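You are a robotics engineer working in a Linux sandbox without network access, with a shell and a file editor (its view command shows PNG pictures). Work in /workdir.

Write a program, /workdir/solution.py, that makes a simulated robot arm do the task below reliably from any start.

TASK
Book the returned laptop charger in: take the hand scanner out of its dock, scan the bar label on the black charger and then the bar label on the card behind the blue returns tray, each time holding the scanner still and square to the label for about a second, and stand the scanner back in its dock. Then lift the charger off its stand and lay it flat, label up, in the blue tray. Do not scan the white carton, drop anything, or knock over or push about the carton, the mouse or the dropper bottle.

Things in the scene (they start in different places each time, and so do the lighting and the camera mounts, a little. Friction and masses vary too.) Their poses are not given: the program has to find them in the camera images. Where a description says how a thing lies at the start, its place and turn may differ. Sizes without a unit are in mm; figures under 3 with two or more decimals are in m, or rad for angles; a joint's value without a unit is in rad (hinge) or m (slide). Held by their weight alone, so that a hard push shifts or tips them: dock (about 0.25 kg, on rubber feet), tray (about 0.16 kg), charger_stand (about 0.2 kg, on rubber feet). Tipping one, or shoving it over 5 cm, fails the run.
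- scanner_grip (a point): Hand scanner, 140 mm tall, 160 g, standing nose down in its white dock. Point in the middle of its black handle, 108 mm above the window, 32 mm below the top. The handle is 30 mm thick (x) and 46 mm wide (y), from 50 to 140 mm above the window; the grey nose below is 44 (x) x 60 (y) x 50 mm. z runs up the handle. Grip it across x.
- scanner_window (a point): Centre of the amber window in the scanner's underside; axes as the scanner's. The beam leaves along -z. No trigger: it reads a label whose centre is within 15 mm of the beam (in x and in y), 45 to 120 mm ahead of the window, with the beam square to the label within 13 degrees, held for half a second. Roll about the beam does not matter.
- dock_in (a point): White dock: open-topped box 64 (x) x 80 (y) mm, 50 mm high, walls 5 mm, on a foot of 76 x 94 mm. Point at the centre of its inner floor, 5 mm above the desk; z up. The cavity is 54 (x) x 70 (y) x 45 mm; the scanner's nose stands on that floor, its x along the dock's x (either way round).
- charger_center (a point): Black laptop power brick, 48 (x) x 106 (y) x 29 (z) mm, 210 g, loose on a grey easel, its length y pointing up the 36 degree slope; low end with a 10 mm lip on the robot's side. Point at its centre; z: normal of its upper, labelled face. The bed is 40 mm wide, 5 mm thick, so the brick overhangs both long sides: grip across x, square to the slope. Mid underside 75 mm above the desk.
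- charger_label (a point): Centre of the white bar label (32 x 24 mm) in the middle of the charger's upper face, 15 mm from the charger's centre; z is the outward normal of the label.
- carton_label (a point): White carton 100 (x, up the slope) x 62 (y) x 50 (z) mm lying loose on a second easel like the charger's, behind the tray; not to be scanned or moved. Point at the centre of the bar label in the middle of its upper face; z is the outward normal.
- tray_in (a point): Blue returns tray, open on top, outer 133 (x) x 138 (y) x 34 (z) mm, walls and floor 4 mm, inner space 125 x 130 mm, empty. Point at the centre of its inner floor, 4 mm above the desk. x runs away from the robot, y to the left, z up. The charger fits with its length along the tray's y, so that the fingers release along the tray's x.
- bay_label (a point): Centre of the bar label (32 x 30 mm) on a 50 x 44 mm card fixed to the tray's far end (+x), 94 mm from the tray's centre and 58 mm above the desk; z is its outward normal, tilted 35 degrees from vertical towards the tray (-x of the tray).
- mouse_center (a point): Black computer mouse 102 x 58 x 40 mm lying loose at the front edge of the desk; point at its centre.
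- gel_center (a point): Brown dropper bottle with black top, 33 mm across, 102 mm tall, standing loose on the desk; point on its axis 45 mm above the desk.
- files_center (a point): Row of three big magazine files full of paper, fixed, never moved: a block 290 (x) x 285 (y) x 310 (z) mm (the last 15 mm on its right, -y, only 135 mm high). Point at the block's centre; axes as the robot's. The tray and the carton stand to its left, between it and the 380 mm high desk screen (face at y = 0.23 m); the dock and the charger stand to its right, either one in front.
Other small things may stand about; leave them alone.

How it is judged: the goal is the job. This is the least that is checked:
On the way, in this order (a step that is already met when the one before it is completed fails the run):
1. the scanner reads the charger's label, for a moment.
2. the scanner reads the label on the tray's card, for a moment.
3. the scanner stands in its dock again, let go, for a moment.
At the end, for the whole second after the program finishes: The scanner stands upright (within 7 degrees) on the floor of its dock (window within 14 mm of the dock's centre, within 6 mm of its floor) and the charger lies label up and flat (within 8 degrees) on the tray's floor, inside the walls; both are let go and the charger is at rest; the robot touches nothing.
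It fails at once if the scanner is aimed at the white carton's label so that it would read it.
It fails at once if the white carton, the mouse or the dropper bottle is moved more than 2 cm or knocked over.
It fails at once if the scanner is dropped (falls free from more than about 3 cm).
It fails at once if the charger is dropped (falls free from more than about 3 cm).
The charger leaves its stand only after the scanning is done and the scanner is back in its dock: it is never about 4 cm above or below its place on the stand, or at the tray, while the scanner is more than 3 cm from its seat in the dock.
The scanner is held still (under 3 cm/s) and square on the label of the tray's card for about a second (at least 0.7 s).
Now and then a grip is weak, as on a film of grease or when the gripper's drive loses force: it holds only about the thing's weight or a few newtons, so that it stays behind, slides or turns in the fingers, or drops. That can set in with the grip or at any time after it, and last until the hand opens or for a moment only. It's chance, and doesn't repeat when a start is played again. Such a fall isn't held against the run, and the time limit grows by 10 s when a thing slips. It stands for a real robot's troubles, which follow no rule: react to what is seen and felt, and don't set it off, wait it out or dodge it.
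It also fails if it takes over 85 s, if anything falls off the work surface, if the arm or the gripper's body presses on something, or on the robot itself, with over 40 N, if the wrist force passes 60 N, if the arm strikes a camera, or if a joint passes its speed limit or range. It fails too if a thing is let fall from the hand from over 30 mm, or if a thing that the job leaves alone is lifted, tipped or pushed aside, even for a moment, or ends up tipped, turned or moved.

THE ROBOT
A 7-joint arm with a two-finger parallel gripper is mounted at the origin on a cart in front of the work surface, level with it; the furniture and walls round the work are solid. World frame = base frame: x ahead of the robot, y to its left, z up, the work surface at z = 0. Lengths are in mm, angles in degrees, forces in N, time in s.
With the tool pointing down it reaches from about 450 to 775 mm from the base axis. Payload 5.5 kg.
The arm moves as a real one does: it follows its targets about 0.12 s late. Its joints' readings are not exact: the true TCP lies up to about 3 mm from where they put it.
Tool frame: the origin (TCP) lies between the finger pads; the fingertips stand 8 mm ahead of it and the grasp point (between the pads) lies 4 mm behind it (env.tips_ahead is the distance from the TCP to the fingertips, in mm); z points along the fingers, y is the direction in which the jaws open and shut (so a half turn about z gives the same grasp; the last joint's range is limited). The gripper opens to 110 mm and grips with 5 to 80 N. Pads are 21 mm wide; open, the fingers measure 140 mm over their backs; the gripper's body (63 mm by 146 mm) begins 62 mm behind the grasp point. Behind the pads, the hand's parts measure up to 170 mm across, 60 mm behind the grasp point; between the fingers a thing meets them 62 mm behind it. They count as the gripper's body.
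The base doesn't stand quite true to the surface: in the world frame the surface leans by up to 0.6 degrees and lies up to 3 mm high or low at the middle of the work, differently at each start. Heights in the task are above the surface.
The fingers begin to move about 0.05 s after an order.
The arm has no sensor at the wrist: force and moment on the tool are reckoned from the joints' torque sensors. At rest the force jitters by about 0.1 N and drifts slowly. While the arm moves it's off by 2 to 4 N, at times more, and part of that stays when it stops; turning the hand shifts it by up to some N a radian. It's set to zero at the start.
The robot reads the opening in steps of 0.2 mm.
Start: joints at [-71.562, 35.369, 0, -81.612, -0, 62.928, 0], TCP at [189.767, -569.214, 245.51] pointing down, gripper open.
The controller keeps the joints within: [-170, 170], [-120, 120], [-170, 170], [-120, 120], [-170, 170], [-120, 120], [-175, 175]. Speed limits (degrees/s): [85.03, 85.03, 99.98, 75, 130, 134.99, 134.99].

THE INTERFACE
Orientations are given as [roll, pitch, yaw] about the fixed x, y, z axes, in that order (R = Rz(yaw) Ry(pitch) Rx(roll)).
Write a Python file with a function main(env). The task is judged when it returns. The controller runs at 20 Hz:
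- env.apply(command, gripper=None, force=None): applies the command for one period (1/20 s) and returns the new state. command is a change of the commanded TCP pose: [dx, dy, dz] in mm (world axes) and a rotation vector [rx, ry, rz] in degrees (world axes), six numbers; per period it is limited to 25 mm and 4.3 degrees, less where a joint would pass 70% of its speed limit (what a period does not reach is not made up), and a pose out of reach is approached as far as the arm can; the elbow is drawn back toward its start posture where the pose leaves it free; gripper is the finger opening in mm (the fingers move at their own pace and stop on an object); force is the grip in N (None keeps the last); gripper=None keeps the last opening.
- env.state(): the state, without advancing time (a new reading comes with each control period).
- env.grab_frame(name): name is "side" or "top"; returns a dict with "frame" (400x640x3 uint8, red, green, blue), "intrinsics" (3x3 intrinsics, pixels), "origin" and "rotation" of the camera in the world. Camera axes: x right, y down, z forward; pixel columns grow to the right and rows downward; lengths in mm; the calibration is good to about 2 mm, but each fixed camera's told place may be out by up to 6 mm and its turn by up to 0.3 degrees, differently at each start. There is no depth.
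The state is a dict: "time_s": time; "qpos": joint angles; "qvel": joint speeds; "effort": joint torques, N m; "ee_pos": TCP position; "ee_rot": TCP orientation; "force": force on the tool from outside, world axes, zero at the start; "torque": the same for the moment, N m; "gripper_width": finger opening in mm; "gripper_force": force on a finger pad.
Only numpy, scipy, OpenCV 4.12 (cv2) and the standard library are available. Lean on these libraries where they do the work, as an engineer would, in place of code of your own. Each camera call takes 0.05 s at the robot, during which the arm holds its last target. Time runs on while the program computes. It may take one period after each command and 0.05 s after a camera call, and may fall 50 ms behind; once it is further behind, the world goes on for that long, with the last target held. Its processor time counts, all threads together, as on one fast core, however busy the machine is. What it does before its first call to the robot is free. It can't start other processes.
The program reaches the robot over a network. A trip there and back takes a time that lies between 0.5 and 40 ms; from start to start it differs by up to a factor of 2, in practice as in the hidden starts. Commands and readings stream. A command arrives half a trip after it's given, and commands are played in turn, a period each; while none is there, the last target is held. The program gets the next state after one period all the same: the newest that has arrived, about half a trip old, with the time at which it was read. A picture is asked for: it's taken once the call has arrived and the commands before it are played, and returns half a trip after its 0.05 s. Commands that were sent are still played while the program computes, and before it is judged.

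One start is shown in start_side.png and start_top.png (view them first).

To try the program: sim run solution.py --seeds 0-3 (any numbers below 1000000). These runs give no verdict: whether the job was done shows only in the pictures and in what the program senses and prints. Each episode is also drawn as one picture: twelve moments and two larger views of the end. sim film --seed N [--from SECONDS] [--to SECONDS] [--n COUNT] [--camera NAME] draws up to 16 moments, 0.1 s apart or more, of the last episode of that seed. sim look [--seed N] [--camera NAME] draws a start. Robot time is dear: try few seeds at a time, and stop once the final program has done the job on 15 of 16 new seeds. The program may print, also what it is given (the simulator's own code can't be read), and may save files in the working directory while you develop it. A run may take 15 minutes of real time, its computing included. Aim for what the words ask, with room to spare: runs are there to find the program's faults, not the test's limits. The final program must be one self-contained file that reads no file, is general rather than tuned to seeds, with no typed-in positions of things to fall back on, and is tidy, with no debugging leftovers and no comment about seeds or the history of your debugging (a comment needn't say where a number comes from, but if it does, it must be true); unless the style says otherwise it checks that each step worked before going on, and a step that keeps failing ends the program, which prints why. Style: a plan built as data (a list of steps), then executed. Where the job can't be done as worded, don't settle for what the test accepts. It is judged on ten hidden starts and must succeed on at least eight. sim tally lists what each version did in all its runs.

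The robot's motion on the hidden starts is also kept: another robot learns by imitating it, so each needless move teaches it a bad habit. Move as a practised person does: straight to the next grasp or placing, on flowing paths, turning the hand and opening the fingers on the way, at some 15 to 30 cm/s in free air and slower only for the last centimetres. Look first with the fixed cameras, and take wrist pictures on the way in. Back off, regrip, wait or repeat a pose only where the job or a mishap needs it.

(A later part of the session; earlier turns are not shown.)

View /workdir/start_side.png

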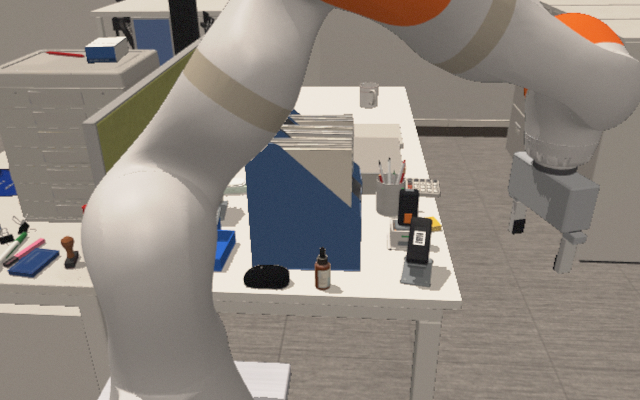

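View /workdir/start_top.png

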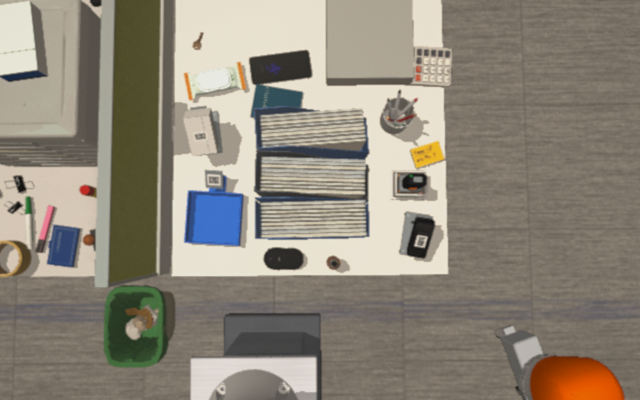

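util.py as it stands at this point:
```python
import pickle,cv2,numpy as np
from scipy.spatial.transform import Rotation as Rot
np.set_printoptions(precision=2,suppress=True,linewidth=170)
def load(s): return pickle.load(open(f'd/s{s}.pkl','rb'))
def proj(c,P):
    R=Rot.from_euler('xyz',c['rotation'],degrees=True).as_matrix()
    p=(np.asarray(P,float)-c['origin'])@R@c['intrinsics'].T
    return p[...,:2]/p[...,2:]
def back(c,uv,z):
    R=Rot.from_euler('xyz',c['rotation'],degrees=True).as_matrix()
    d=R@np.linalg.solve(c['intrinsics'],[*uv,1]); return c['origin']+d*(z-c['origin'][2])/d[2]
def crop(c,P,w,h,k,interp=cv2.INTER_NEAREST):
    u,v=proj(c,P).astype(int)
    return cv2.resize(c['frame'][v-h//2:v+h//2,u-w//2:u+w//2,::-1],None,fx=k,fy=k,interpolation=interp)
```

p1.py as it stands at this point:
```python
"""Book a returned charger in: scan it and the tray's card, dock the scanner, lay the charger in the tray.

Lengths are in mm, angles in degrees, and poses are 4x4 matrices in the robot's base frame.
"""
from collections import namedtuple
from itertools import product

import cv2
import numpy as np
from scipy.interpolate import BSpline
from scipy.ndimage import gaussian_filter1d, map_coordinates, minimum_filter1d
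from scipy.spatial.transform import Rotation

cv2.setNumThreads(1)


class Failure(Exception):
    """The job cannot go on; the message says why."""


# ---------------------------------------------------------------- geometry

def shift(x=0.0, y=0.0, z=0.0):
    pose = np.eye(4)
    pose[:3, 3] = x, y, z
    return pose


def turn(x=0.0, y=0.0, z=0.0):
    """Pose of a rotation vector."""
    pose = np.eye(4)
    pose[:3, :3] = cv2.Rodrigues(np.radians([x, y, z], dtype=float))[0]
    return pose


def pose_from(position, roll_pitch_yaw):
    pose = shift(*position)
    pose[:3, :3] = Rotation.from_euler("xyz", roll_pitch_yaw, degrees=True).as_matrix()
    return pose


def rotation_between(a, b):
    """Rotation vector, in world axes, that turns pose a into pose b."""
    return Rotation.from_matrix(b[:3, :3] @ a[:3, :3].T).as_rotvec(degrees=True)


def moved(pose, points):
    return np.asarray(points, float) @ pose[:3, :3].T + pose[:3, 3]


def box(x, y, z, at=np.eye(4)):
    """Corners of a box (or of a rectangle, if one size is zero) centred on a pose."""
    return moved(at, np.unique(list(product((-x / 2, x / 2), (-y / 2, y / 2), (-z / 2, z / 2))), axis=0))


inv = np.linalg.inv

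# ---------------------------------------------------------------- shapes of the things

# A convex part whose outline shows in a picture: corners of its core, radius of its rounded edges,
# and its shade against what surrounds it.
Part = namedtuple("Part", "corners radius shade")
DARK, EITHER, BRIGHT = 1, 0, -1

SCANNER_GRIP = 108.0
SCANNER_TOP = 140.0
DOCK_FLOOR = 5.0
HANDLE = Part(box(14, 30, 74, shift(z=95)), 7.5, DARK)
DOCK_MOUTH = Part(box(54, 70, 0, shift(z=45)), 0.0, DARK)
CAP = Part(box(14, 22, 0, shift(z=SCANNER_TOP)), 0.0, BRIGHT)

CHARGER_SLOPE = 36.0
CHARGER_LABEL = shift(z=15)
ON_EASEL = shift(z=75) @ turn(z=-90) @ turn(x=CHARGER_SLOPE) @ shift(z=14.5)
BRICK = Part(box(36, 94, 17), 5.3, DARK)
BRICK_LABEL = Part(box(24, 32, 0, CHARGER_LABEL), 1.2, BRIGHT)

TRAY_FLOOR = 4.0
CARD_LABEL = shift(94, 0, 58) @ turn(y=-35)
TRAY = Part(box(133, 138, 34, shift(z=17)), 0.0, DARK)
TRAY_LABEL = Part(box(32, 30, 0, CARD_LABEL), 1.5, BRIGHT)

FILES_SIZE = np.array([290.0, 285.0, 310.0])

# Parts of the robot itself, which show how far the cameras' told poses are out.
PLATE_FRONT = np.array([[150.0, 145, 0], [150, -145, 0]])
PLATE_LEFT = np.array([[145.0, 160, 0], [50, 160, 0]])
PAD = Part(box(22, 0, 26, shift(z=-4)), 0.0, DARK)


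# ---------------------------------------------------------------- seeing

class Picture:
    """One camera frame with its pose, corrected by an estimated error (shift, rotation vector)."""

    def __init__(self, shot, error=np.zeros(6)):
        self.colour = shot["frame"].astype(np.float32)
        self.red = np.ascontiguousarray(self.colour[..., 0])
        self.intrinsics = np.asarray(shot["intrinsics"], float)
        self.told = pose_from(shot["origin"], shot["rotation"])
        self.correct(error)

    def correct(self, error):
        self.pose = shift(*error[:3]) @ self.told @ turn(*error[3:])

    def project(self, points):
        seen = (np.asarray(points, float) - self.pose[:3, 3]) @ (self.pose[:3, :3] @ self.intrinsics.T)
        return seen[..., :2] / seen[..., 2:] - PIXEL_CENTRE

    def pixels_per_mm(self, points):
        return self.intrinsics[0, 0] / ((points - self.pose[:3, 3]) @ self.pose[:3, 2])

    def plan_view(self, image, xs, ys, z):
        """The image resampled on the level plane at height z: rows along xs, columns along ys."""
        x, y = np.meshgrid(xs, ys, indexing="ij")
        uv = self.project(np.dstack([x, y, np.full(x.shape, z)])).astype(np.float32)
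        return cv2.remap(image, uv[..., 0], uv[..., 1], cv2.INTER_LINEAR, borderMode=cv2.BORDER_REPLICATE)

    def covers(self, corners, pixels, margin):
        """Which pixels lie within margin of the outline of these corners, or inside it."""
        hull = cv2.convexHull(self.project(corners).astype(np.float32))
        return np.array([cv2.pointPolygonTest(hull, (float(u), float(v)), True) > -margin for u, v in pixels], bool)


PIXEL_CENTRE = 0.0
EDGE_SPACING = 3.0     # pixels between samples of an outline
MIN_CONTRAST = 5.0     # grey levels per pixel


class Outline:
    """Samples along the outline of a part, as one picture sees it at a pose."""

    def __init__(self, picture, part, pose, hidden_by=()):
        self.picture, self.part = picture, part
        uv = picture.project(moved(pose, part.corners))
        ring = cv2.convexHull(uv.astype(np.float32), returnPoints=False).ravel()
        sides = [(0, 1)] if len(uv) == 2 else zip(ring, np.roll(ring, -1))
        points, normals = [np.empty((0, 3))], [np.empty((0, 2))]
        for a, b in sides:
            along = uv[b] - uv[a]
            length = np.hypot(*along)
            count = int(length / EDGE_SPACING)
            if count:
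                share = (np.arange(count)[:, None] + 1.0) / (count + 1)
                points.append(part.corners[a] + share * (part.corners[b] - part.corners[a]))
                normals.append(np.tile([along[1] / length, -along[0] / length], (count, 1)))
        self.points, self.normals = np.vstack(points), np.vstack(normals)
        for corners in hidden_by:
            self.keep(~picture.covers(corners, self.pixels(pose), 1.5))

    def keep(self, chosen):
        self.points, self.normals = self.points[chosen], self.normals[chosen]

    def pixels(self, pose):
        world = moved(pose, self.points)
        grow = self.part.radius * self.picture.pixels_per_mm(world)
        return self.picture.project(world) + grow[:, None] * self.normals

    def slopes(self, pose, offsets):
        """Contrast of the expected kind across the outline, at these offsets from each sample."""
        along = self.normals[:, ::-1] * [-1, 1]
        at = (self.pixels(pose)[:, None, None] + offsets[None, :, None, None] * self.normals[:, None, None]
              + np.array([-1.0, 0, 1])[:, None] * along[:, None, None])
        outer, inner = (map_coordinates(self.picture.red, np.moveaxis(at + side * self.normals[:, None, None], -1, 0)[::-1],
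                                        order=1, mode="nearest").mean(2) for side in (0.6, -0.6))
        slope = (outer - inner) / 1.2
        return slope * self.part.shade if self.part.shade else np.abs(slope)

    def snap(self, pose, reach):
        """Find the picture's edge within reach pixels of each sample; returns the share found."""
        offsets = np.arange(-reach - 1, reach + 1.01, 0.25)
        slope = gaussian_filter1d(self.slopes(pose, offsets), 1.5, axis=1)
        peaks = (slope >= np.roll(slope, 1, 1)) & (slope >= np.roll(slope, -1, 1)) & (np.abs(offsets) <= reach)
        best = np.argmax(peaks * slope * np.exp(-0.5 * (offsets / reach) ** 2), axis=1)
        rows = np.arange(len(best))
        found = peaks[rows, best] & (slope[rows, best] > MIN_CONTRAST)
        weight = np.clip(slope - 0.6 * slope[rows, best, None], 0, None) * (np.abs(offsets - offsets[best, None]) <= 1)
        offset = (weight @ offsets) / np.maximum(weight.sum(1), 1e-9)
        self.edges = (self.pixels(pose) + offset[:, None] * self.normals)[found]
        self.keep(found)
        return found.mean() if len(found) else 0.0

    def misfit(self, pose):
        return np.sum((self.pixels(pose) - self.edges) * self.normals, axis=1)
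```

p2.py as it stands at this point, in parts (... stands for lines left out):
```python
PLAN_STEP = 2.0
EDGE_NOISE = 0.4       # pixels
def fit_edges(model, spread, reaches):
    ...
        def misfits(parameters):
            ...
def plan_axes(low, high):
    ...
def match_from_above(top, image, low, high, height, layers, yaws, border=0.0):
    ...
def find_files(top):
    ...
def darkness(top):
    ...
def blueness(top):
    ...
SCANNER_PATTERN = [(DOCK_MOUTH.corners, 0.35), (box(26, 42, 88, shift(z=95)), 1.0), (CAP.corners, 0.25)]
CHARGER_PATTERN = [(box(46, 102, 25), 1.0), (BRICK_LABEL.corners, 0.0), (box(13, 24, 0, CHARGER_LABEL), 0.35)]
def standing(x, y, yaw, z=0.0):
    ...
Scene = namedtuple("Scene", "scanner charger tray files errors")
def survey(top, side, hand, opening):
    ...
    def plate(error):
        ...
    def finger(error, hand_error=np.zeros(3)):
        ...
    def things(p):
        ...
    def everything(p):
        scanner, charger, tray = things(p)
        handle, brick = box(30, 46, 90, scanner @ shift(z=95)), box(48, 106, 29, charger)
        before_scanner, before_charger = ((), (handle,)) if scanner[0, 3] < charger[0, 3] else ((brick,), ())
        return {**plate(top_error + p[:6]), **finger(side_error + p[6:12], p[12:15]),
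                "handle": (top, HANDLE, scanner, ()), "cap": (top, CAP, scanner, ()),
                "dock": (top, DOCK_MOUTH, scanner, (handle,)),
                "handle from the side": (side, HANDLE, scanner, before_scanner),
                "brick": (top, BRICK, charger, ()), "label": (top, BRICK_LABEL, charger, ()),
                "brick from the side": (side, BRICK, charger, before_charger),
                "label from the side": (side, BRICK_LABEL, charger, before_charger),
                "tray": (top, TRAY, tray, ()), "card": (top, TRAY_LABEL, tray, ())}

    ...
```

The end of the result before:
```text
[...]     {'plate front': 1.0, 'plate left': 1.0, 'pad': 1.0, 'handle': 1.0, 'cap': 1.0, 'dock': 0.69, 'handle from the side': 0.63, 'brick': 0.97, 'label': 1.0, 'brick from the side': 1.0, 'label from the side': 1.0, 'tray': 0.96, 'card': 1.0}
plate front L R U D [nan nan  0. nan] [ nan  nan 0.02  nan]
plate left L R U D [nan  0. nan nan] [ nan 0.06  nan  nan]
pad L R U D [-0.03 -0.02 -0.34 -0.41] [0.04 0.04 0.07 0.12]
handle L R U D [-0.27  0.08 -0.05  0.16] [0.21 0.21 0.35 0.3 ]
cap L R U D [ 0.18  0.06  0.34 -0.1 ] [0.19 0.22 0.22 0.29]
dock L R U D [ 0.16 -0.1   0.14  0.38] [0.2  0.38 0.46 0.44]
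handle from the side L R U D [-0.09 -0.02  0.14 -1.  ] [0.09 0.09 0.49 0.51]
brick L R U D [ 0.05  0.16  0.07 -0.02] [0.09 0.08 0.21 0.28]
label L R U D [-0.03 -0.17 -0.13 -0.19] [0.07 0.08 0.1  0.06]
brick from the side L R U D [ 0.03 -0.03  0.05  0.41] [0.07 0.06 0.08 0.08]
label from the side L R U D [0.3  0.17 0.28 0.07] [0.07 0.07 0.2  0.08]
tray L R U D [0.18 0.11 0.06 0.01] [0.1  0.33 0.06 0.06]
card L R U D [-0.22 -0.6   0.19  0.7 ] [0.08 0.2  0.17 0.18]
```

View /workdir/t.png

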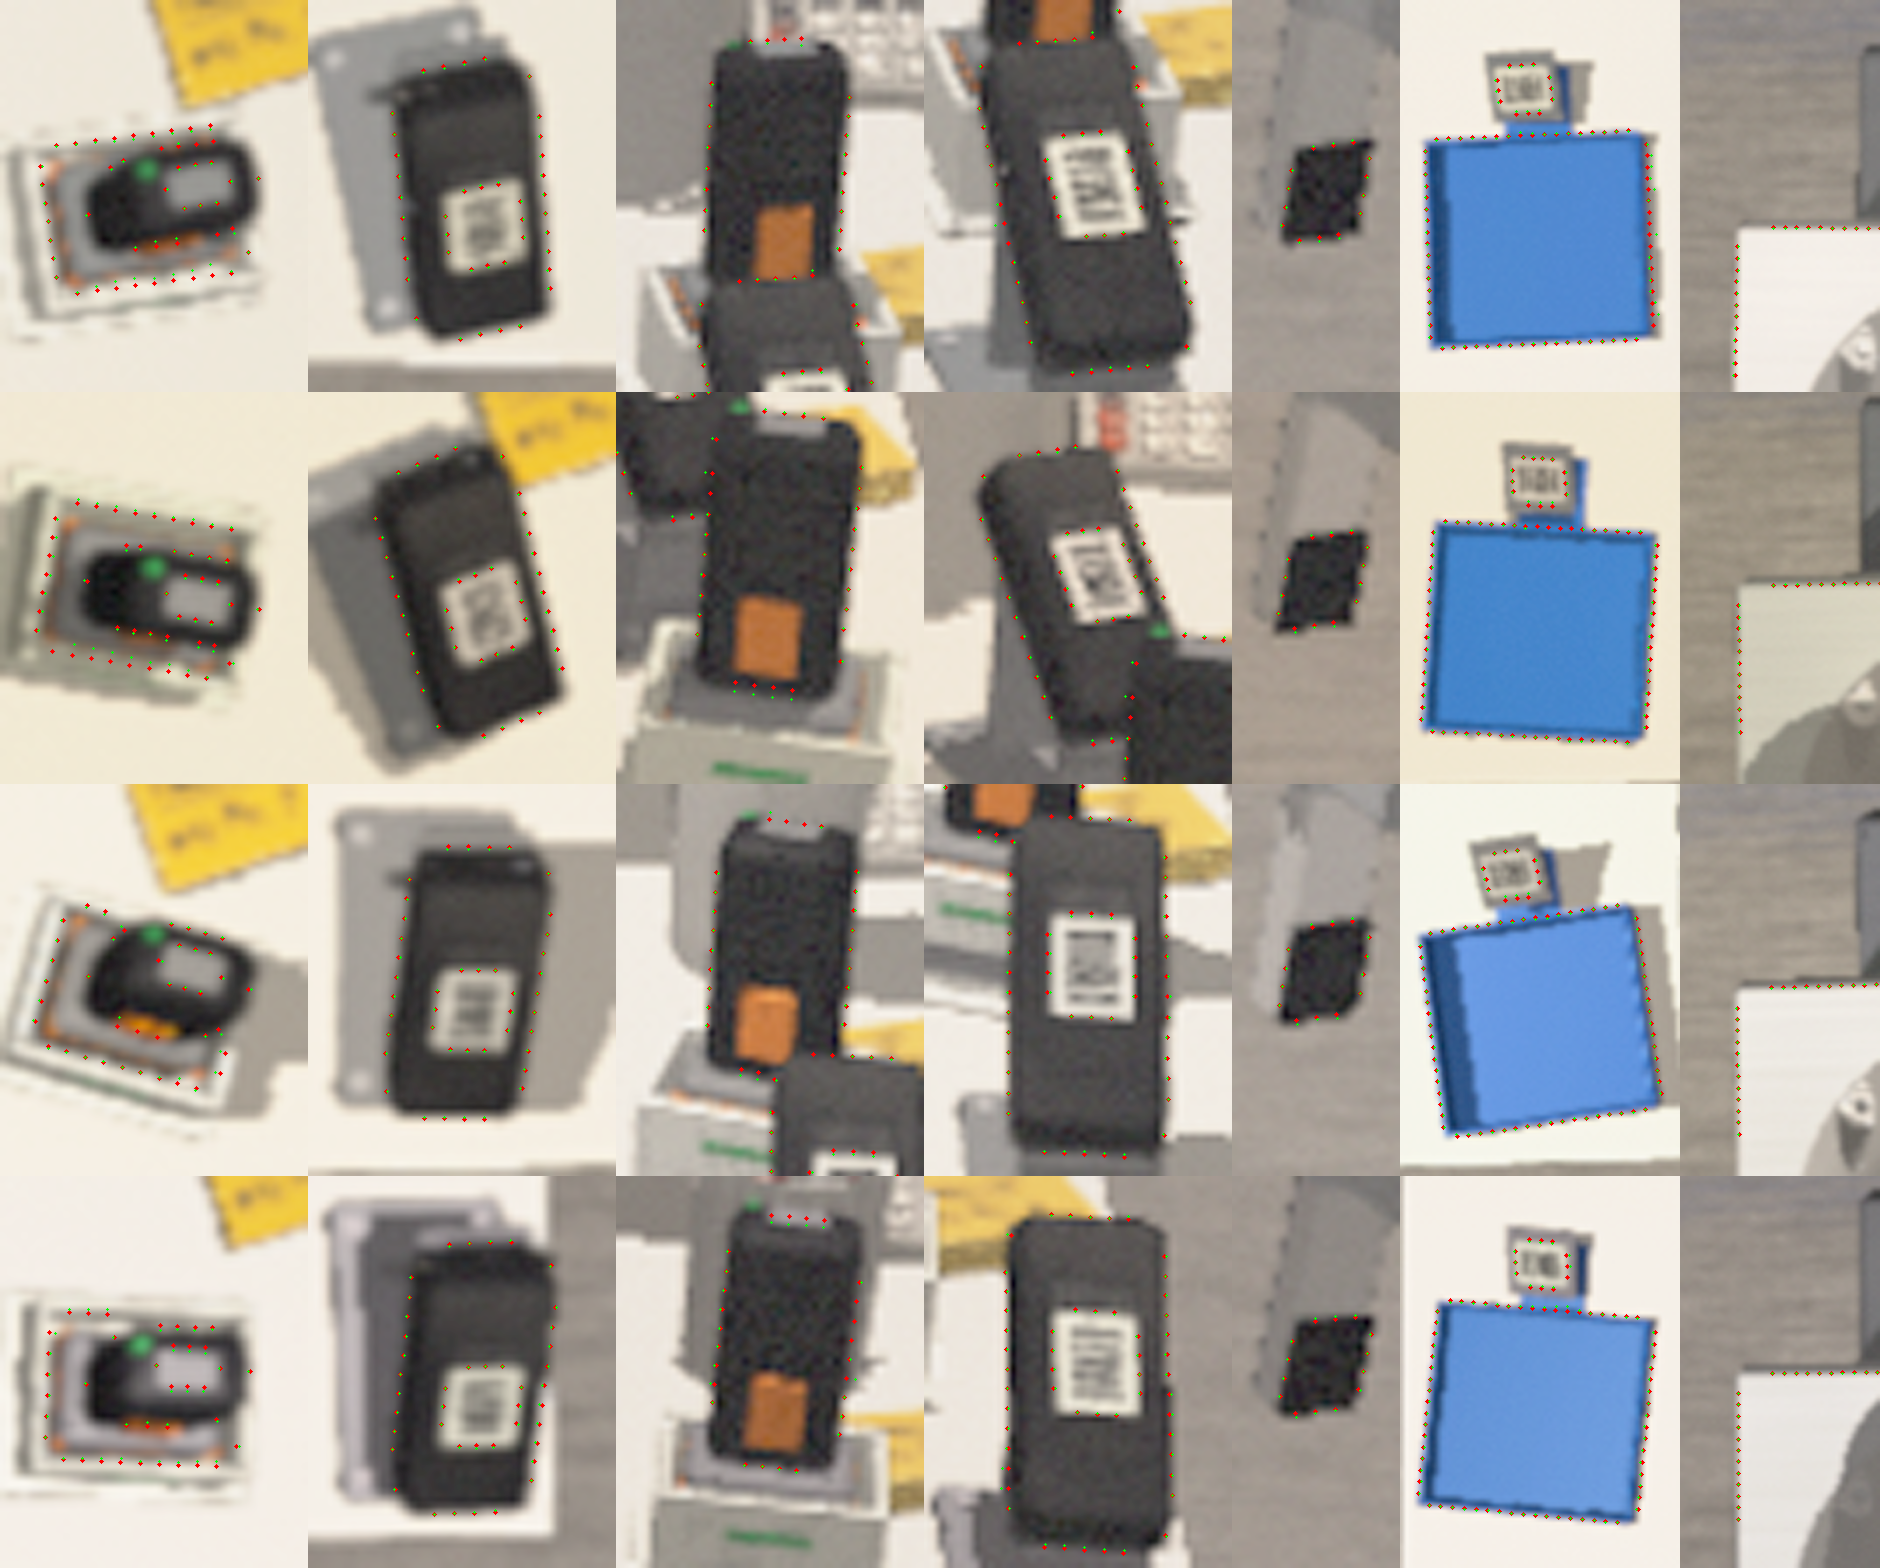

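```bash
cd /workdir; python3 - <<'E'
a=open('p1.py').read(); b=open('p2.py').read()
a=a.replace('TRAY = Part(box(133, 138, 34, shift(z=17)), 0.0, DARK)','TRAY = Part(box(133, 138, 34, shift(z=17)), -0.4, DARK)')
a=a.replace('TRAY_LABEL = Part(box(32, 30, 0, CARD_LABEL), 1.5, BRIGHT)\n','')
a=a.replace('box(22, 0, 26, shift(z=-4))','box(22, 0, 27, shift(z=-4))').replace(' - PIXEL_CENTRE','').replace('PIXEL_CENTRE = 0.0\n','')
a=a.replace('CHARGER_LABEL), 1.2, BRIGHT','CHARGER_LABEL), 1.0, BRIGHT').replace('box(36, 94, 17), 5.3','box(36, 94, 17), 5.2').replace('box(14, 30, 74, shift(z=95)), 7.5','box(14, 30, 75, shift(z=94)), 7.6')
a=a.replace('from scipy.interpolate import BSpline\n','')
b=b.replace(', "card": (top, TRAY_LABEL, tray, ())','')
open('p1.py','w').write(a); open('p2.py','w').write(b)
E
python3 -W ignore vis.py 'range(8)' | grep -v '^  '
cat > p3.py <<'E'


# ---------------------------------------------------------------- moving

PERIOD = 0.05
SHOULDER = np.array([0.0, 0.0, 360.0])
UPPER_ARM, FOREARM, WRIST_TO_TCP = 420.0, 400.0, 275.5
REACH = (422.0, 798.0)     # shoulder to wrist, a little inside what the elbow allows
JOINT_SPEEDS = 0.58 * np.array([85, 85, 75, 130, 135, 135])     # all joints but the third
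TURN_SPEED = 75.0
ACCELERATION = 900.0
MM_PER_DEGREE = 3.0
FREE, NEAR, TOUCH = 290.0, 90.0, 25.0     # speeds, mm/s

# A pose on the hand's path, the length over which its corner is rounded, and the speed on the way to it.
Via = namedtuple("Via", "pose blend speed", defaults=(0.0, FREE))


def wrist_reach(hand):
    return np.linalg.norm(hand[..., :3, 3] - WRIST_TO_TCP * hand[..., :3, 2] - SHOULDER, axis=-1)


def reachable(hand):
    return REACH[0] <= wrist_reach(hand) <= REACH[1]


def joint_angles(hands):
    """Angles of all joints but the third along a path, for the arm with its elbow up."""
    wrist = hands[:, :3, 3] - WRIST_TO_TCP * hands[:, :3, 2] - SHOULDER
    span = np.linalg.norm(wrist, axis=1)
    elbow = np.arccos(np.clip((span ** 2 - UPPER_ARM ** 2 - FOREARM ** 2) / (2 * UPPER_ARM * FOREARM), -1, 1))
    base = np.arctan2(wrist[:, 1], wrist[:, 0])
    shoulder = np.arccos(wrist[:, 2] / span) - np.arctan2(FOREARM * np.sin(elbow), UPPER_ARM + FOREARM * np.cos(elbow))
    forearm = Rotation.from_euler("ZY", np.column_stack([base, shoulder + elbow]))
    rest = (forearm.inv() * Rotation.from_matrix(hands[:, :3, :3])).as_euler("ZYZ")
    return np.degrees(np.unwrap(np.column_stack([base, shoulder, -elbow, rest]), axis=0))


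def mix(a, b, share):
    """Poses a share of the way from a to b; each argument may be one value or an array of them."""
    share = np.atleast_1d(share)[:, None]
    a, b = (np.broadcast_to(pose, (len(share), 4, 4)) for pose in (a, b))
    start = Rotation.from_matrix(a[:, :3, :3])
    twist = (Rotation.from_matrix(b[:, :3, :3]) * start.inv()).as_rotvec()
    poses = a + share[..., None] * (b - a)
    poses[:, :3, :3] = (Rotation.from_rotvec(share * twist) * start).as_matrix()
    return poses


def separation(a, b):
    return np.hypot(np.linalg.norm(b[:3, 3] - a[:3, 3]), MM_PER_DEGREE * np.linalg.norm(rotation_between(a, b)))


def rounded_path(start, vias):
    """Closely spaced poses from start through the vias, and the speed allowed at each."""
    corners = [start] + [via.pose for via in vias]
    poses, speeds = [start[None]], [[vias[0].speed]]

    def shares(length):
        return np.linspace(0, 1, int(length / 2) + 2)[1:]

    for i, via in enumerate(vias, 1):
        entry = leave = via.pose
        if via.blend and i < len(vias):
            before, after = poses[-1][-1], corners[i + 1]
            room = 0.98 if i + 1 == len(vias) or not vias[i].blend else 0.55
            entry = mix(via.pose, before, min(via.blend / max(separation(via.pose, before), 1e-3), 0.98))[0]
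            leave = mix(via.pose, after, min(via.blend / max(separation(via.pose, after), 1e-3), room))[0]
        poses.append(mix(poses[-1][-1], entry, shares(separation(poses[-1][-1], entry))))
        speeds.append(np.full(len(poses[-1]), via.speed))
        if leave is not entry:
            share = shares(separation(entry, leave))
            poses.append(mix(mix(entry, via.pose, share), mix(via.pose, leave, share), share))
            speeds.append(np.full(len(share), max(via.speed, vias[i].speed)))
    return np.concatenate(poses), np.concatenate(speeds)


def trajectory(start, vias):
    """One hand pose per control period, within the limits of speed and acceleration."""
    poses, allowed = rounded_path(start, vias)
    rotations = Rotation.from_matrix(poses[:, :3, :3])
    steps = np.diff(poses[:, :3, 3], axis=0)
    angles = np.degrees((rotations[1:] * rotations[:-1].inv()).magnitude())
    lengths = np.linalg.norm(steps, axis=1)
    spans = np.hypot(lengths, MM_PER_DEGREE * angles) + 1e-6
    least = np.max([lengths / allowed[1:], angles / TURN_SPEED, spans / (2 * FREE),
                    (np.abs(np.diff(joint_angles(poses), axis=0)) / JOINT_SPEEDS).max(1)], axis=0)
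    bend = np.linalg.norm(np.diff(steps / spans[:, None], axis=0), axis=1) / (spans[1:] + spans[:-1]) * 2
    cap = spans / least
    speed = np.concatenate([[0], np.min([cap[1:], cap[:-1], np.sqrt(1.5 * ACCELERATION / (bend + 1e-9))], axis=0), [0]])
    for i, span in enumerate(spans):
        speed[i + 1] = min(speed[i + 1], np.sqrt(speed[i] ** 2 + 2 * ACCELERATION * span))
    for i, span in reversed(list(enumerate(spans))):
        speed[i] = min(speed[i], np.sqrt(speed[i + 1] ** 2 + 2 * ACCELERATION * span))
    times = np.concatenate([[0], np.cumsum(2 * spans / np.maximum(speed[1:] + speed[:-1], TOUCH / 5))])
    place = np.interp(np.linspace(0, times[-1], int(times[-1] / PERIOD) + 2)[1:], times, np.arange(len(poses)))
    index = np.minimum(place.astype(int), len(poses) - 2)
    return mix(poses[index], poses[index + 1], place - index)


# ---------------------------------------------------------------- poses and routes

STANDOFF = 75.0
CLEARANCE = 45.0       # of a carried thing over the files
DOWNWARDS = turn(x=180)
UP = np.array([0.0, 0.0, 1.0])


def raised(pose, height):
    return shift(z=height) @ pose


def scanner_grasp(lean):
    """The hand in the scanner's frame: jaws across x, the wrist leaning out towards -y."""
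    return shift(z=SCANNER_GRIP) @ turn(x=lean) @ turn(z=90) @ DOWNWARDS @ shift(z=4)


def charger_grasp(lean):
    """The hand in the charger's frame: jaws across x, square to the label but for a lean up the slope."""
    return shift(z=1) @ turn(x=-lean) @ turn(z=270) @ DOWNWARDS


def first_reachable(options, what):
    for option, hands in options:
        if all(map(reachable, hands)):
            return option
    raise Failure(f"{what} is out of reach")


def choose_scanner_grasp(scanner):
    """Lean the hand as far as the reach allows: square to the card, an unleaned wrist is too near the shoulder."""
    grasps = map(scanner_grasp, range(26, -1, -2))
    return first_reachable(((g, (scanner @ g, raised(scanner @ g, 70))) for g in grasps), "the scanner")


def choose_charger_grasp(charger):
    grasps = map(charger_grasp, range(0, 21, 2))
    return first_reachable(((g, (charger @ g, raised(charger @ g, 50))) for g in grasps), "the charger")


def aiming_pose(label, heading, grasp):
    """Scanner pose with its beam on a label, rolled to a heading, and as square as the arm can hold it."""
    def aimed(slant):
        axis = np.cross(UP, label[:3, 2])
        tilt = np.degrees(np.arccos(label[2, 2])) - slant
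        return shift(*label[:3, 3]) @ turn(*(tilt * axis / np.linalg.norm(axis))) @ turn(z=heading) @ shift(z=STANDOFF)

    return first_reachable(((pose, (pose @ grasp,)) for pose in map(aimed, range(9))), "a square view of the label")


def heading_of(pose):
    return np.degrees(np.arctan2(pose[1, 0], pose[0, 0]))


def over_files(files, start, end, grasp, load):
    """Vias that carry a load (its corners) over the files, between hand poses on either side of them."""
    vias = []
    for near, share in ((start, 0.2), (end, 0.8)):
        hand = mix(start, end, share if near is start or abs(end[1, 3] - files[1]) > abs(start[1, 3] - files[1]) else share)[0]
        side = np.sign(near[1, 3] - files[1])
        hand[1, 3] = files[1] + side * min(abs(near[1, 3] - files[1]), FILES_SIZE[1] / 2 + 120)
        corners = moved(hand @ inv(grasp), load)
        hand[0, 3] += max(0.0, files[0] - FILES_SIZE[0] / 2 + 20 - corners[:, 0].mean())
        vias.append(Via(raised(hand, FILES_SIZE[2] + CLEARANCE - corners[:, 2].min()), 130.0))
    return vias
E
cat > chk.py <<'E'
from util import *
exec(''.join(open(f'p{i}.py').read() for i in (1,2,3)))
SCANNER_BODY=box(44,60,140,shift(z=70)); CHARGER_BODY=box(48,106,29)
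def grid(x,y,z,at=np.eye(4),st=12): return moved(at,np.array(list(product(*[np.linspace(-a/2,a/2,int(a/st)+2) for a in (x,y,z)]))))
def sd(P,T,size): 
    q=np.abs(moved(inv(T),P))-np.array(size)/2
    return (np.linalg.norm(np.maximum(q,0),axis=1)+np.minimum(q.max(1),0))
BODY=grid(63,146,80,shift(z=-106),16); SC=np.vstack([grid(44,60,50,shift(z=25)),grid(30,46,90,shift(z=95))]); CH=grid(48,106,29)
def clear(hands,obs,load=None,op=30):
    res={}
    F=np.vstack([grid(21,15,70,shift(y=s*(op/2+7.5),z=-27)) for s in(1,-1)])
    q=np.radians(joint_angles(hands))
    for h,qq in zip(hands,q):
        w=h[:3,3]-275.5*h[:3,2]; e=SHOULDER+420*np.array([np.sin(qq[1])*np.cos(qq[0]),np.sin(qq[1])*np.sin(qq[0]),np.cos(qq[1])])
        sets={'body':(moved(h,BODY),0),'fing':(moved(h,F),0),'link7':(moved(h,[[0,0,-190],[0,0,-215]]),55),'arm':(np.linspace(w,e,12),85)}
        if load is not None: sets['load']=(moved(h,load),0)
        for n,(P,r) in sets.items():
            for o,(T,s) in obs.items():
                res[n+'/'+o]=min(res.get(n+'/'+o,1e9),sd(P,T,s).min()-r)
    return res
E
echo
```

```text
0 0.30 [ 586. -152.] [ 590.96 -400.7     4.3 ] 7.4 [ 419.74 -394.28   87.17] 11.9 [475.23  91.95  -0.09] 2.7 {'top': array([-0.39, -0.78,  4.24, -0.05,  0.06, -0.15]), 'side': array([-0.51, -2.03,  4.98,  0.17,  0.16, -0.05])} [-0.2  -0.02 -0.29]
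1 0.30 [ 582. -144.] [ 441.64 -414.54    4.38] -10.4 [ 586.38 -391.34   85.72] 21.1 [456.32 104.95  -2.63] -4.4 {'top': array([ 4.16, -5.  ,  5.03,  0.03,  0.12,  0.16]), 'side': array([-0.57, -1.4 ,  0.62,  0.03, -0.17, -0.07])} [ 0.14  0.81 -0.19]
2 0.28 [ 584. -152.] [ 587.35 -405.29    3.81] -17.6 [ 425.95 -412.57   85.97] -3.0 [449.4   85.28  -1.97] 6.4 {'top': array([-1.64, -0.07,  3.22, -0.09,  0.11,  0.1 ]), 'side': array([-3.15, -5.22, -0.11, -0.02,  0.17, -0.05])} [0.1  0.43 0.  ]
3 0.28 [ 582. -156.] [ 576.68 -382.15   -0.25] -4.0 [ 416.76 -453.42   82.74] 0.8 [476.2  118.78  -2.04] -6.0 {'top': array([ 3.51,  2.07,  8.42, -0.08, -0.13,  0.18]), 'side': array([-2.64, -0.3 , -1.29,  0.08,  0.05,  0.16])} [0.51 1.11 0.35]
4 0.28 [ 580. -150.] [ 587.92 -412.36    6.48] -13.3 [ 442.04 -439.42   89.71] -17.0 [442.16 105.62  -3.02] 2.9 {'top': array([ 4.34, -2.51,  7.74,  0.11,  0.01, -0.29]), 'side': array([0.49, 0.05, 1.77, 0.13, 0.08, 0.05])} [-0.19  0.52 -0.56]
5 0.29 [ 578. -152.] [ 589.25 -401.96    2.38] 8.5 [ 438.69 -389.14   84.11] -12.5 [514.06  98.91  -2.98] 3.0 {'top': array([ 1.64, -0.78,  8.64,  0.01, -0.01, -0.12]), 'side': array([-2.47,  0.98,  0.27,  0.01,  0.11,  0.09])} [ 0.04  0.33 -0.1 ]
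6 0.28 [ 584. -154.] [ 593.35 -406.06    6.93] -6.8 [ 451.25 -408.89   89.24] -15.2 [475.74 106.87   0.21] -5.5 {'top': array([ 1.13,  0.41,  2.68, -0.  , -0.04,  0.18]), 'side': array([-3.25, -1.26, -1.31, -0.08,  0.09,  0.08])} [-0.08  0.65 -0.5 ]
7 0.28 [ 582. -154.] [ 418.12 -403.41    3.4 ] -20.2 [ 534.1  -439.99   85.4 ] -13.8 [485.3   91.33  -2.26] -4.6 {'top': array([-2.01,  0.11,  5.29,  0.01,  0.  ,  0.27]), 'side': array([ 0.93, -5.76, -1.07,  0.03,  0.03, -0.  ])} [0.44 1.24 0.27]
plate front L R U D [nan nan  0. nan] [ nan  nan 0.02  nan]
plate left L R U D [  nan -0.02   nan   nan] [ nan 0.06  nan  nan]
pad L R U D [-0.05 -0.01 -0.12 -0.15] [0.04 0.04 0.04 0.09]
handle L R U D [-0.14  0.13 -0.02  0.22] [0.21 0.21 0.35 0.29]
cap L R U D [ 0.16  0.09  0.34 -0.08] [0.2  0.24 0.23 0.29]
dock L R U D [ 0.17 -0.05  0.15  0.37] [0.2  0.36 0.45 0.42]
handle from the side L R U D [-0.07  0.02  0.08 -0.65] [0.1  0.09 0.6  0.38]
brick L R U D [ 0.02  0.14  0.06 -0.03] [0.08 0.08 0.21 0.28]
label L R U D [-0.12 -0.23 -0.21 -0.26] [0.07 0.08 0.1  0.06]
brick from the side L R U D [-0.   -0.08  0.03  0.38] [0.06 0.06 0.08 0.09]
label from the side L R U D [ 0.22  0.08  0.2  -0.01] [0.07 0.07 0.18 0.09]
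tray L R U D [ 0.13  0.12 -0.04 -0.04] [0.09 0.09 0.09 0.06]
```

```bash
cd /workdir; sed -i 's/\[\[145.0, 160, 0\], \[50, 160, 0\]\]/[[145.0, 159, 0], [50, 159, 0]]/' p1.py
python3 - <<'E'
s=open('p3.py').read()
s=s[:s.index('def over_files')]+'''def over_files(files, start, end, grasp, load):
    """Vias that carry a load (its corners) over the files, between hand poses on either side of them."""
    vias = []
    for near, share in ((start, 0.25), (end, 0.75)):
        hand = mix(start, end, share)[0]
        offset = near[1, 3] - files[1]
        hand[1, 3] = files[1] + np.sign(offset) * min(abs(offset), FILES_SIZE[1] / 2 + 125)
        corners = moved(hand @ inv(grasp), load)
        hand[0, 3] += max(0.0, files[0] - FILES_SIZE[0] / 2 + 20 - corners[:, 0].mean())
        vias.append(Via(raised(hand, FILES_SIZE[2] + CLEARANCE - corners[:, 2].min()), 140.0))
    return vias


def approach(hand, height, blend=45.0):
    """Vias that bring the hand straight down on to a pose."""
    return [Via(raised(hand, height), blend), Via(hand, 0.0, 2 * NEAR)]


def out_of_dock(docked, aim, grasp):
    """Vias that draw the scanner out of its dock and over the charger's high end to an aiming pose."""
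    between = mix(docked, aim, 0.45)[0]
    between[2, 3] = aim[2, 3] + 45 * (docked[0, 3] > aim[0, 3])
    return [Via(raised(docked, 85) @ grasp, 30.0, 2 * NEAR), Via(between @ grasp, 80.0), Via(aim @ grasp)]
'''
open('p3.py','w').write(s)
E
cat >> chk.py <<'E'
rng=np.random.default_rng(0)
files=np.array([584,-155.]); W={}
cnt=0
for it in range(30):
    far=it%2; U=lambda a,b: rng.choice([a,b,rng.uniform(a,b)])
    sc=standing(U(575,605) if far else U(415,445),U(-420,-375),U(-22,18),5)
    ch=standing(U(425,462) if far else U(545,598),U(-455,-385),U(-20,22))@ON_EASEL
    tr=standing(U(435,520),U(85,120),U(-8,8))
    obs={'files':(shift(587,-152.5,155),(290,270,310)),'fileslow':(shift(587,-160,67),(290,285,135)),'screen':(shift(800,250,190),(900,40,380)),'charger':(ch,(48,106,29)),'scanner':(sc@shift(z=95),(30,46,90)),'dock':(sc@shift(z=20),(64,80,50)),'card':(tr@CARD_LABEL,(50,44,4)),'cup':(shift(745,-370,90),(100,120,180))}
    g=choose_scanner_grasp(sc); cg=choose_charger_grasp(ch)
    start=pose_from([189.8,-569.2,245.5],[180,.09,108.4])
    a1=aiming_pose(ch@CHARGER_LABEL,heading_of(sc),g); a2=aiming_pose(tr@CARD_LABEL,heading_of(tr)+90,g)
    put=tr@shift(z=18.5)
    P={'toscanner':(start,approach(sc@g,75),None,66,()),
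       'scan1':(sc@g,out_of_dock(sc,a1,g),moved(inv(g),SC),30,('scanner',)),
       'scan2':(a1@g,over_files(files,a1@g,a2@g,g,SCANNER_BODY)+[Via(a2@g)],moved(inv(g),SC),30,('scanner',)),
       'dock':(a2@g,over_files(files,a2@g,sc@g,g,SCANNER_BODY)+approach(sc@g,100,35),moved(inv(g),SC),30,('scanner',)),
       'tocharger':(sc@g,[Via(raised(sc@g,85),40,180)]+approach(ch@cg,100,60),None,76,()),
       'tray':(ch@cg,[Via(raised(ch@cg,60),40,180)]+over_files(files,ch@cg,put@cg,cg,CHARGER_BODY)+approach(put@cg,100,60),moved(inv(cg),CH),48,('charger',))}
    out=[]
    for n,(s,v,load,op,skip) in P.items():
        H=trajectory(s,v); r=wrist_reach(H); q=joint_angles(H)
        out.append(f'{len(H)/20:.1f}s {r.min():.0f}-{r.max():.0f} q6 {q[:,4].min():.0f}-{q[:,4].max():.0f}')
        for k,x in clear(H,{k:v for k,v in obs.items() if k not in skip},load,op).items(): W[n,k]=min(W.get((n,k),(1e9,)),(round(x),it))
    ang=lambda a,b:np.degrees(np.arccos(min(1,a[:3,2]@b[:3,2])))
    print(it,sc[:2,3].round(),round(heading_of(sc)),ch[:2,3].round(),tr[0,3].round(),'lean %.0f %.0f slant %.0f %.0f'%(180-ang(g,np.eye(4)),180-ang(cg,np.eye(4)),ang(a1,ch),ang(a2,tr@CARD_LABEL)),' | '.join(out))
for k,v in W.items():
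    if v[0]<40: print(k,v)
E
time python3 chk.py
```

```text
0 [ 445. -420.] -22 [ 585. -413.] 435.0 lean 26 0 slant 0 2 1.7s 621-666 q6 63-75 | 1.2s 612-667 q6 69-75 | 3.4s 422-668 q6 38-90 | 4.0s 423-726 q6 39-100 | 2.9s 596-667 q6 29-74 | 4.1s 443-639 q6 23-63
1 [ 575. -420.] 0 [ 454. -382.] 490.0 lean 26 0 slant 0 0 2.1s 621-788 q6 63-95 | 2.5s 469-789 q6 55-96 | 3.2s 463-583 q6 38-76 | 4.3s 464-813 q6 38-118 | 3.7s 444-789 q6 15-95 | 4.4s 445-533 q6 16-58
2 [ 445. -391.] 6 [ 590. -408.] 476.0 lean 26 0 slant 0 0 1.7s 621-685 q6 63-82 | 1.2s 684-724 q6 77-92 | 3.5s 455-737 q6 38-101 | 4.0s 455-727 q6 38-103 | 2.7s 636-686 q6 45-83 | 4.2s 491-676 q6 28-71
3 [ 605. -375.] 18 [ 417. -458.] 502.0 lean 22 0 slant 0 0 2.4s 621-793 q6 63-97 | 2.0s 690-795 q6 91-99 | 3.6s 456-702 q6 34-97 | 4.0s 457-805 q6 34-113 | 3.1s 583-794 q6 49-97 | 4.2s 507-622 q6 30-71
4 [ 445. -420.] 10 [ 537. -424.] 484.0 lean 26 0 slant 0 0 1.6s 621-711 q6 63-86 | 1.4s 554-713 q6 56-87 | 3.2s 455-618 q6 38-77 | 4.0s 456-748 q6 38-107 | 2.6s 532-712 q6 14-87 | 4.2s 491-594 q6 14-58
5 [ 586. -375.] 18 [ 453. -420.] 520.0 lean 26 0 slant 0 0 2.2s 621-792 q6 63-99 | 2.1s 579-793 q6 72-101 | 3.5s 487-662 q6 39-88 | 4.0s 488-811 q6 40-119 | 3.2s 506-792 q6 29-100 | 4.1s 506-587 q6 29-61
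6 [ 445. -375.] -22 [ 575. -452.] 514.0 lean 26 0 slant 0 0 1.8s 621-632 q6 63-71 | 1.2s 560-632 q6 55-70 | 3.4s 484-632 q6 40-75 | 3.8s 485-696 q6 40-95 | 2.7s 579-635 q6 14-70 | 4.2s 520-620 q6 14-59
7 [ 604. -375.] 14 [ 417. -382.] 458.0 lean 24 2 slant 0 0 2.3s 621-794 q6 63-97 | 2.6s 454-795 q6 53-99 | 3.3s 426-581 q6 34-74 | 4.2s 427-804 q6 34-114 | 3.8s 427-795 q6 16-98 | 4.4s 427-533 q6 17-59
8 [ 416. -392.] -21 [ 538. -458.] 520.0 lean 26 0 slant 0 0 1.6s 621-631 q6 63-72 | 1.2s 627-715 q6 65-92 | 3.5s 491-714 q6 40-99 | 3.9s 491-703 q6 40-97 | 3.0s 623-650 q6 49-71 | 4.2s 527-670 q6 32-72
9 [ 605. -395.] -22 [ 417. -454.] 520.0 lean 26 0 slant 0 0 2.2s 621-755 q6 63-82 | 2.0s 547-756 q6 70-82 | 3.5s 487-639 q6 39-85 | 4.0s 488-795 q6 40-107 | 3.2s 502-756 q6 28-81 | 4.2s 502-575 q6 28-60
10 [ 445. -392.] 18 [ 590. -453.] 435.0 lean 26 0 slant 0 2 1.7s 621-699 q6 63-86 | 1.2s 630-700 q6 63-87 | 3.4s 423-675 q6 38-84 | 3.9s 423-737 q6 39-107 | 2.4s 598-700 q6 19-86 | 4.2s 443-625 q6 19-59
Traceback (most recent call last):
  File "/workdir/chk.py", line 32, in <module>
    a1=aiming_pose(ch@CHARGER_LABEL,heading_of(sc),g); a2=aiming_pose(tr@CARD_LABEL,heading_of(tr)+90,g)
                                                          ~~~~~~~~~~~^^^^^^^^^^^^^^^^^^^^^^^^^^^^^^^^^^^
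  File "<string>", line 491, in aiming_pose
  File "<string>", line 470, in first_reachable
Failure: a square view of the label is out of reach

real	0m5.462s
user	0m5.992s
sys	0m0.056s
```

```bash
cd /workdir; python3 - <<'E'
s=open('p3.py').read()
s=s.replace('''        vias.append(Via(raised(hand, FILES_SIZE[2] + CLEARANCE - corners[:, 2].min()), 140.0))
''','''        hand[2, 3] += FILES_SIZE[2] + CLEARANCE - corners[:, 2].min()
        while wrist_reach(hand) > EASY_REACH:
            hand[0, 3] -= 5
        vias.append(Via(hand, 140.0))
''').replace("REACH = (422.0, 798.0) ","EASY_REACH = 760.0\nREACH = (420.0, 802.0) ").replace('range(9)','range(10)')
open('p3.py','w').write(s)
s=open('chk.py').read()
s=s.replace("U(575,605)","U(572,598)").replace("U(-420,-375)","U(-416,-375)").replace("approach(sc@g,100,35)","approach(sc@g,90,30)").replace("U(435,520)","U(438,520)")
open('chk.py','w').write(s)
E
time python3 chk.py
```

```text
0 [ 445. -416.] -22 [ 585. -413.] 438.0 lean 26 0 slant 0 2 1.7s 621-663 q6 63-75 | 1.2s 612-664 q6 68-75 | 3.4s 425-669 q6 38-90 | 4.0s 426-721 q6 39-100 | 2.9s 596-664 q6 29-74 | 4.1s 446-640 q6 23-64
1 [ 572. -416.] 0 [ 454. -382.] 491.0 lean 26 0 slant 0 0 2.1s 621-783 q6 63-94 | 2.4s 469-784 q6 55-95 | 3.2s 464-583 q6 38-76 | 4.2s 465-785 q6 38-105 | 3.6s 444-784 q6 15-94 | 4.4s 445-533 q6 16-58
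2 [ 445. -389.] 6 [ 590. -408.] 478.0 lean 26 0 slant 0 0 1.7s 621-684 q6 63-82 | 1.2s 683-724 q6 77-92 | 3.5s 456-732 q6 38-101 | 4.0s 457-723 q6 38-103 | 2.7s 636-685 q6 45-82 | 4.2s 492-677 q6 28-71
3 [ 598. -375.] 18 [ 417. -458.] 503.0 lean 24 0 slant 0 0 2.3s 621-794 q6 63-99 | 2.0s 698-796 q6 93-101 | 3.6s 466-709 q6 37-100 | 3.9s 467-797 q6 37-105 | 3.1s 583-795 q6 49-99 | 4.2s 507-622 q6 30-71
4 [ 445. -416.] 10 [ 537. -424.] 486.0 lean 26 0 slant 0 0 1.6s 621-708 q6 63-86 | 1.4s 554-710 q6 56-87 | 3.2s 457-619 q6 38-77 | 4.0s 457-730 q6 38-104 | 2.6s 532-709 q6 14-86 | 4.2s 492-595 q6 14-58
5 [ 581. -375.] 18 [ 453. -420.] 520.0 lean 26 0 slant 0 0 2.2s 621-788 q6 63-99 | 2.0s 579-790 q6 72-100 | 3.5s 487-662 q6 39-88 | 3.9s 488-790 q6 40-107 | 3.2s 506-789 q6 29-99 | 4.1s 506-587 q6 29-61
6 [ 445. -375.] -22 [ 575. -452.] 514.0 lean 26 0 slant 0 0 1.8s 621-632 q6 63-71 | 1.2s 560-632 q6 55-70 | 3.4s 485-632 q6 40-75 | 3.8s 485-696 q6 40-95 | 2.7s 579-635 q6 14-70 | 4.2s 521-620 q6 14-59
7 [ 597. -375.] 14 [ 417. -382.] 460.0 lean 26 0 slant 0 0 2.3s 621-795 q6 63-99 | 2.6s 463-796 q6 55-101 | 3.3s 438-589 q6 36-76 | 4.0s 439-797 q6 37-106 | 3.9s 420-796 q6 16-100 | 4.5s 421-528 q6 18-57
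8 [ 416. -391.] -21 [ 538. -458.] 520.0 lean 26 0 slant 0 0 1.6s 621-630 q6 63-72 | 1.2s 626-715 q6 65-92 | 3.5s 491-714 q6 40-99 | 3.9s 491-702 q6 40-97 | 3.0s 622-650 q6 49-71 | 4.2s 527-670 q6 32-72
9 [ 598. -393.] -22 [ 417. -454.] 520.0 lean 26 0 slant 0 0 2.1s 621-749 q6 63-81 | 1.9s 547-750 q6 70-81 | 3.5s 487-639 q6 39-85 | 4.0s 488-751 q6 40-100 | 3.1s 502-750 q6 28-80 | 4.2s 502-575 q6 28-60
10 [ 445. -390.] 18 [ 590. -453.] 438.0 lean 26 0 slant 0 2 1.7s 621-698 q6 63-85 | 1.2s 630-699 q6 63-87 | 3.4s 425-675 q6 38-84 | 3.9s 426-726 q6 39-105 | 2.4s 598-699 q6 19-86 | 4.2s 446-625 q6 19-59
11 [ 598. -416.] 18 [ 454. -458.] 438.0 lean 18 0 slant 0 6 2.3s 621-798 q6 63-96 | 1.9s 674-800 q6 85-98 | 3.6s 427-692 q6 35-93 | 4.2s 427-801 q6 35-102 | 3.0s 594-799 q6 47-96 | 4.2s 454-625 q6 24-71
12 [ 445. -384.] -10 [ 537. -458.] 520.0 lean 26 0 slant 0 0 1.8s 621-659 q6 63-76 | 1.2s 657-729 q6 71-95 | 3.5s 490-729 q6 40-100 | 3.9s 490-714 q6 40-100 | 2.9s 632-661 q6 49-76 | 4.2s 526-670 q6 32-72
13 [ 589. -375.] 8 [ 449. -452.] 452.0 lean 26 0 slant 0 0 2.2s 621-782 q6 63-95 | 2.1s 535-783 q6 60-96 | 3.5s 426-631 q6 36-79 | 4.0s 427-784 q6 36-105 | 3.3s 495-782 q6 19-95 | 4.3s 461-556 q6 19-58
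14 [ 432. -416.] -22 [ 537. -382.] 520.0 lean 26 0 slant 0 0 1.6s 621-656 q6 63-74 | 1.4s 481-656 q6 51-73 | 3.2s 482-575 q6 40-73 | 4.0s 495-721 q6 40-99 | 3.1s 504-656 q6 12-73 | 4.4s 505-578 q6 12-59
15 [ 577. -392.] 18 [ 454. -383.] 520.0 lean 26 0 slant 0 0 2.2s 621-796 q6 63-101 | 2.4s 506-797 q6 60-102 | 3.2s 490-607 q6 40-78 | 4.0s 491-798 q6 40-107 | 3.5s 456-796 q6 21-101 | 4.2s 457-547 q6 21-59
16 [ 415. -375.] 9 [ 544. -452.] 490.0 lean 26 0 slant 0 0 1.6s 621-657 q6 63-80 | 1.2s 580-658 q6 58-81 | 3.5s 466-643 q6 38-80 | 3.9s 466-717 q6 38-103 | 2.5s 557-658 q6 15-80 | 4.3s 504-601 q6 15-58
17 [ 572. -397.] 18 [ 417. -387.] 520.0 lean 26 0 slant 0 0 2.2s 621-795 q6 63-101 | 2.0s 604-796 q6 83-103 | 3.5s 488-685 q6 39-96 | 4.0s 488-797 q6 40-107 | 3.3s 499-795 q6 38-101 | 4.0s 499-584 q6 32-66
18 [ 429. -391.] 18 [ 541. -458.] 520.0 lean 26 0 slant 0 0 1.6s 621-688 q6 63-84 | 1.2s 687-753 q6 80-99 | 3.5s 494-753 q6 40-102 | 3.9s 494-725 q6 41-104 | 2.6s 639-689 q6 49-85 | 4.2s 529-671 q6 32-72
19 [ 574. -416.] 10 [ 454. -439.] 520.0 lean 26 0 slant 0 0 2.2s 621-799 q6 63-100 | 2.2s 582-801 q6 72-102 | 3.5s 488-663 q6 39-88 | 4.1s 489-801 q6 40-107 | 3.3s 515-800 q6 28-101 | 4.2s 516-586 q6 28-60
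20 [ 415. -410.] -22 [ 589. -458.] 520.0 lean 26 0 slant 0 0 1.6s 621-642 q6 63-73 | 1.2s 639-734 q6 67-91 | 3.6s 498-733 q6 41-99 | 4.0s 498-713 q6 41-98 | 2.9s 639-681 q6 49-72 | 4.2s 533-696 q6 32-72
21 [ 598. -387.] -22 [ 438. -458.] 520.0 lean 26 0 slant 0 0 2.2s 621-745 q6 63-80 | 1.9s 678-746 q6 75-94 | 3.6s 487-703 q6 39-101 | 3.9s 488-747 q6 40-99 | 3.2s 593-746 q6 49-80 | 4.2s 524-629 q6 32-72
22 [ 415. -382.] 18 [ 590. -388.] 438.0 lean 26 0 slant 0 1 1.6s 621-671 q6 63-83 | 1.2s 670-717 q6 78-91 | 3.5s 427-730 q6 38-101 | 3.9s 428-720 q6 38-104 | 2.6s 622-673 q6 43-83 | 4.2s 454-658 q6 24-70
23 [ 572. -385.] 18 [ 417. -434.] 484.0 lean 26 0 slant 0 0 2.2s 621-787 q6 63-99 | 2.2s 539-788 q6 65-100 | 3.5s 464-639 q6 39-82 | 4.0s 465-789 q6 39-107 | 3.4s 476-788 q6 25-99 | 4.2s 476-563 q6 25-58
24 [ 415. -416.] -22 [ 590. -382.] 520.0 lean 26 0 slant 0 0 1.6s 621-646 q6 63-74 | 1.4s 511-646 q6 49-73 | 3.1s 490-594 q6 40-71 | 4.0s 490-717 q6 40-98 | 2.9s 546-646 q6 10-72 | 4.2s 526-605 q6 10-59
25 [ 598. -375.] -22 [ 444. -388.] 438.0 lean 26 0 slant 0 1 2.2s 621-737 q6 63-79 | 1.8s 616-738 q6 74-87 | 3.6s 425-691 q6 37-100 | 4.0s 426-740 q6 37-99 | 3.2s 536-738 q6 43-78 | 4.1s 454-598 q6 24-70
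26 [ 445. -375.] -22 [ 537. -458.] 438.0 lean 26 0 slant 0 0 1.8s 621-632 q6 63-71 | 1.2s 629-713 q6 64-91 | 3.6s 422-712 q6 37-99 | 3.9s 422-692 q6 37-95 | 3.0s 624-649 q6 49-70 | 4.2s 454-660 q6 24-71
27 [ 572. -375.] -22 [ 421. -388.] 491.0 lean 26 0 slant 0 0 2.1s 621-717 q6 63-77 | 1.8s 610-719 q6 72-88 | 3.5s 462-684 q6 38-98 | 3.9s 463-735 q6 39-98 | 3.2s 524-718 q6 43-76 | 4.0s 495-594 q6 29-69
28 [ 431. -375.] 18 [ 545. -454.] 476.0 lean 26 0 slant 0 0 1.7s 621-677 q6 63-83 | 1.2s 644-679 q6 73-85 | 3.5s 451-676 q6 37-88 | 3.9s 451-723 q6 37-105 | 2.5s 587-678 q6 28-83 | 4.2s 488-624 q6 27-61
29 [ 590. -375.] -15 [ 444. -455.] 438.0 lean 26 0 slant 0 2 2.1s 621-744 q6 63-82 | 1.8s 581-746 q6 74-83 | 3.5s 427-650 q6 39-86 | 3.9s 428-747 q6 39-100 | 3.0s 527-745 q6 30-82 | 4.2s 446-579 q6 23-60
('toscanner', 'body/charger') (33, 27)
('toscanner', 'body/scanner') (24, 0)
('toscanner', 'body/cup') (8, 3)
('toscanner', 'fing/charger') (19, 19)
('toscanner', 'fing/scanner') (16, 1)
('toscanner', 'arm/files') (39, 3)
('scan1', 'body/files') (37, 24)
('scan1', 'body/charger') (34, 27)
('scan1', 'body/cup') (8, 3)
('scan1', 'fing/files') (33, 24)
('scan1', 'fing/charger') (31, 4)
('scan1', 'load/files') (22, 24)
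('scan1', 'load/fileslow') (30, 14)
('scan1', 'load/charger') (11, 4)
('scan1', 'load/dock') (-25, 0)
('scan2', 'body/files') (22, 5)
('scan2', 'body/screen') (29, 20)
('scan2', 'fing/files') (33, 24)
('scan2', 'load/files') (19, 14)
('scan2', 'load/fileslow') (30, 14)
('dock', 'body/files') (22, 5)
('dock', 'body/screen') (29, 20)
('dock', 'body/charger') (33, 27)
('dock', 'body/cup') (8, 3)
('dock', 'fing/charger') (30, 4)
('dock', 'arm/files') (39, 3)
('dock', 'load/files') (27, 28)
('dock', 'load/fileslow') (36, 25)
('dock', 'load/charger') (11, 4)
('dock', 'load/dock') (-25, 0)
('tocharger', 'body/files') (-12, 14)
('tocharger', 'body/fileslow') (-11, 14)
('tocharger', 'body/charger') (34, 27)
('tocharger', 'body/scanner') (-3, 4)
('tocharger', 'body/cup') (8, 3)
('tocharger', 'fing/files') (29, 14)
('tocharger', 'fing/fileslow') (14, 14)
('tocharger', 'fing/charger') (14, 0)
('tocharger', 'fing/scanner') (19, 4)
('tocharger', 'fing/cup') (36, 3)
('tocharger', 'link7/files') (-4, 24)
('tocharger', 'arm/files') (-46, 24)
('tray', 'body/files') (-12, 14)
('tray', 'body/fileslow') (-11, 14)
('tray', 'body/scanner') (-3, 4)
('tray', 'body/card') (33, 0)
('tray', 'fing/fileslow') (27, 14)
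('tray', 'fing/scanner') (19, 4)
('tray', 'fing/card') (33, 0)
('tray', 'link7/files') (-4, 24)
('tray', 'arm/files') (-46, 24)
('tray', 'arm/screen') (25, 7)
('tray', 'load/files') (20, 12)
('tray', 'load/fileslow') (39, 14)
('tray', 'load/scanner') (17, 4)
('tray', 'load/dock') (11, 4)

real	0m20.332s
user	0m20.805s
sys	0m0.064s
```

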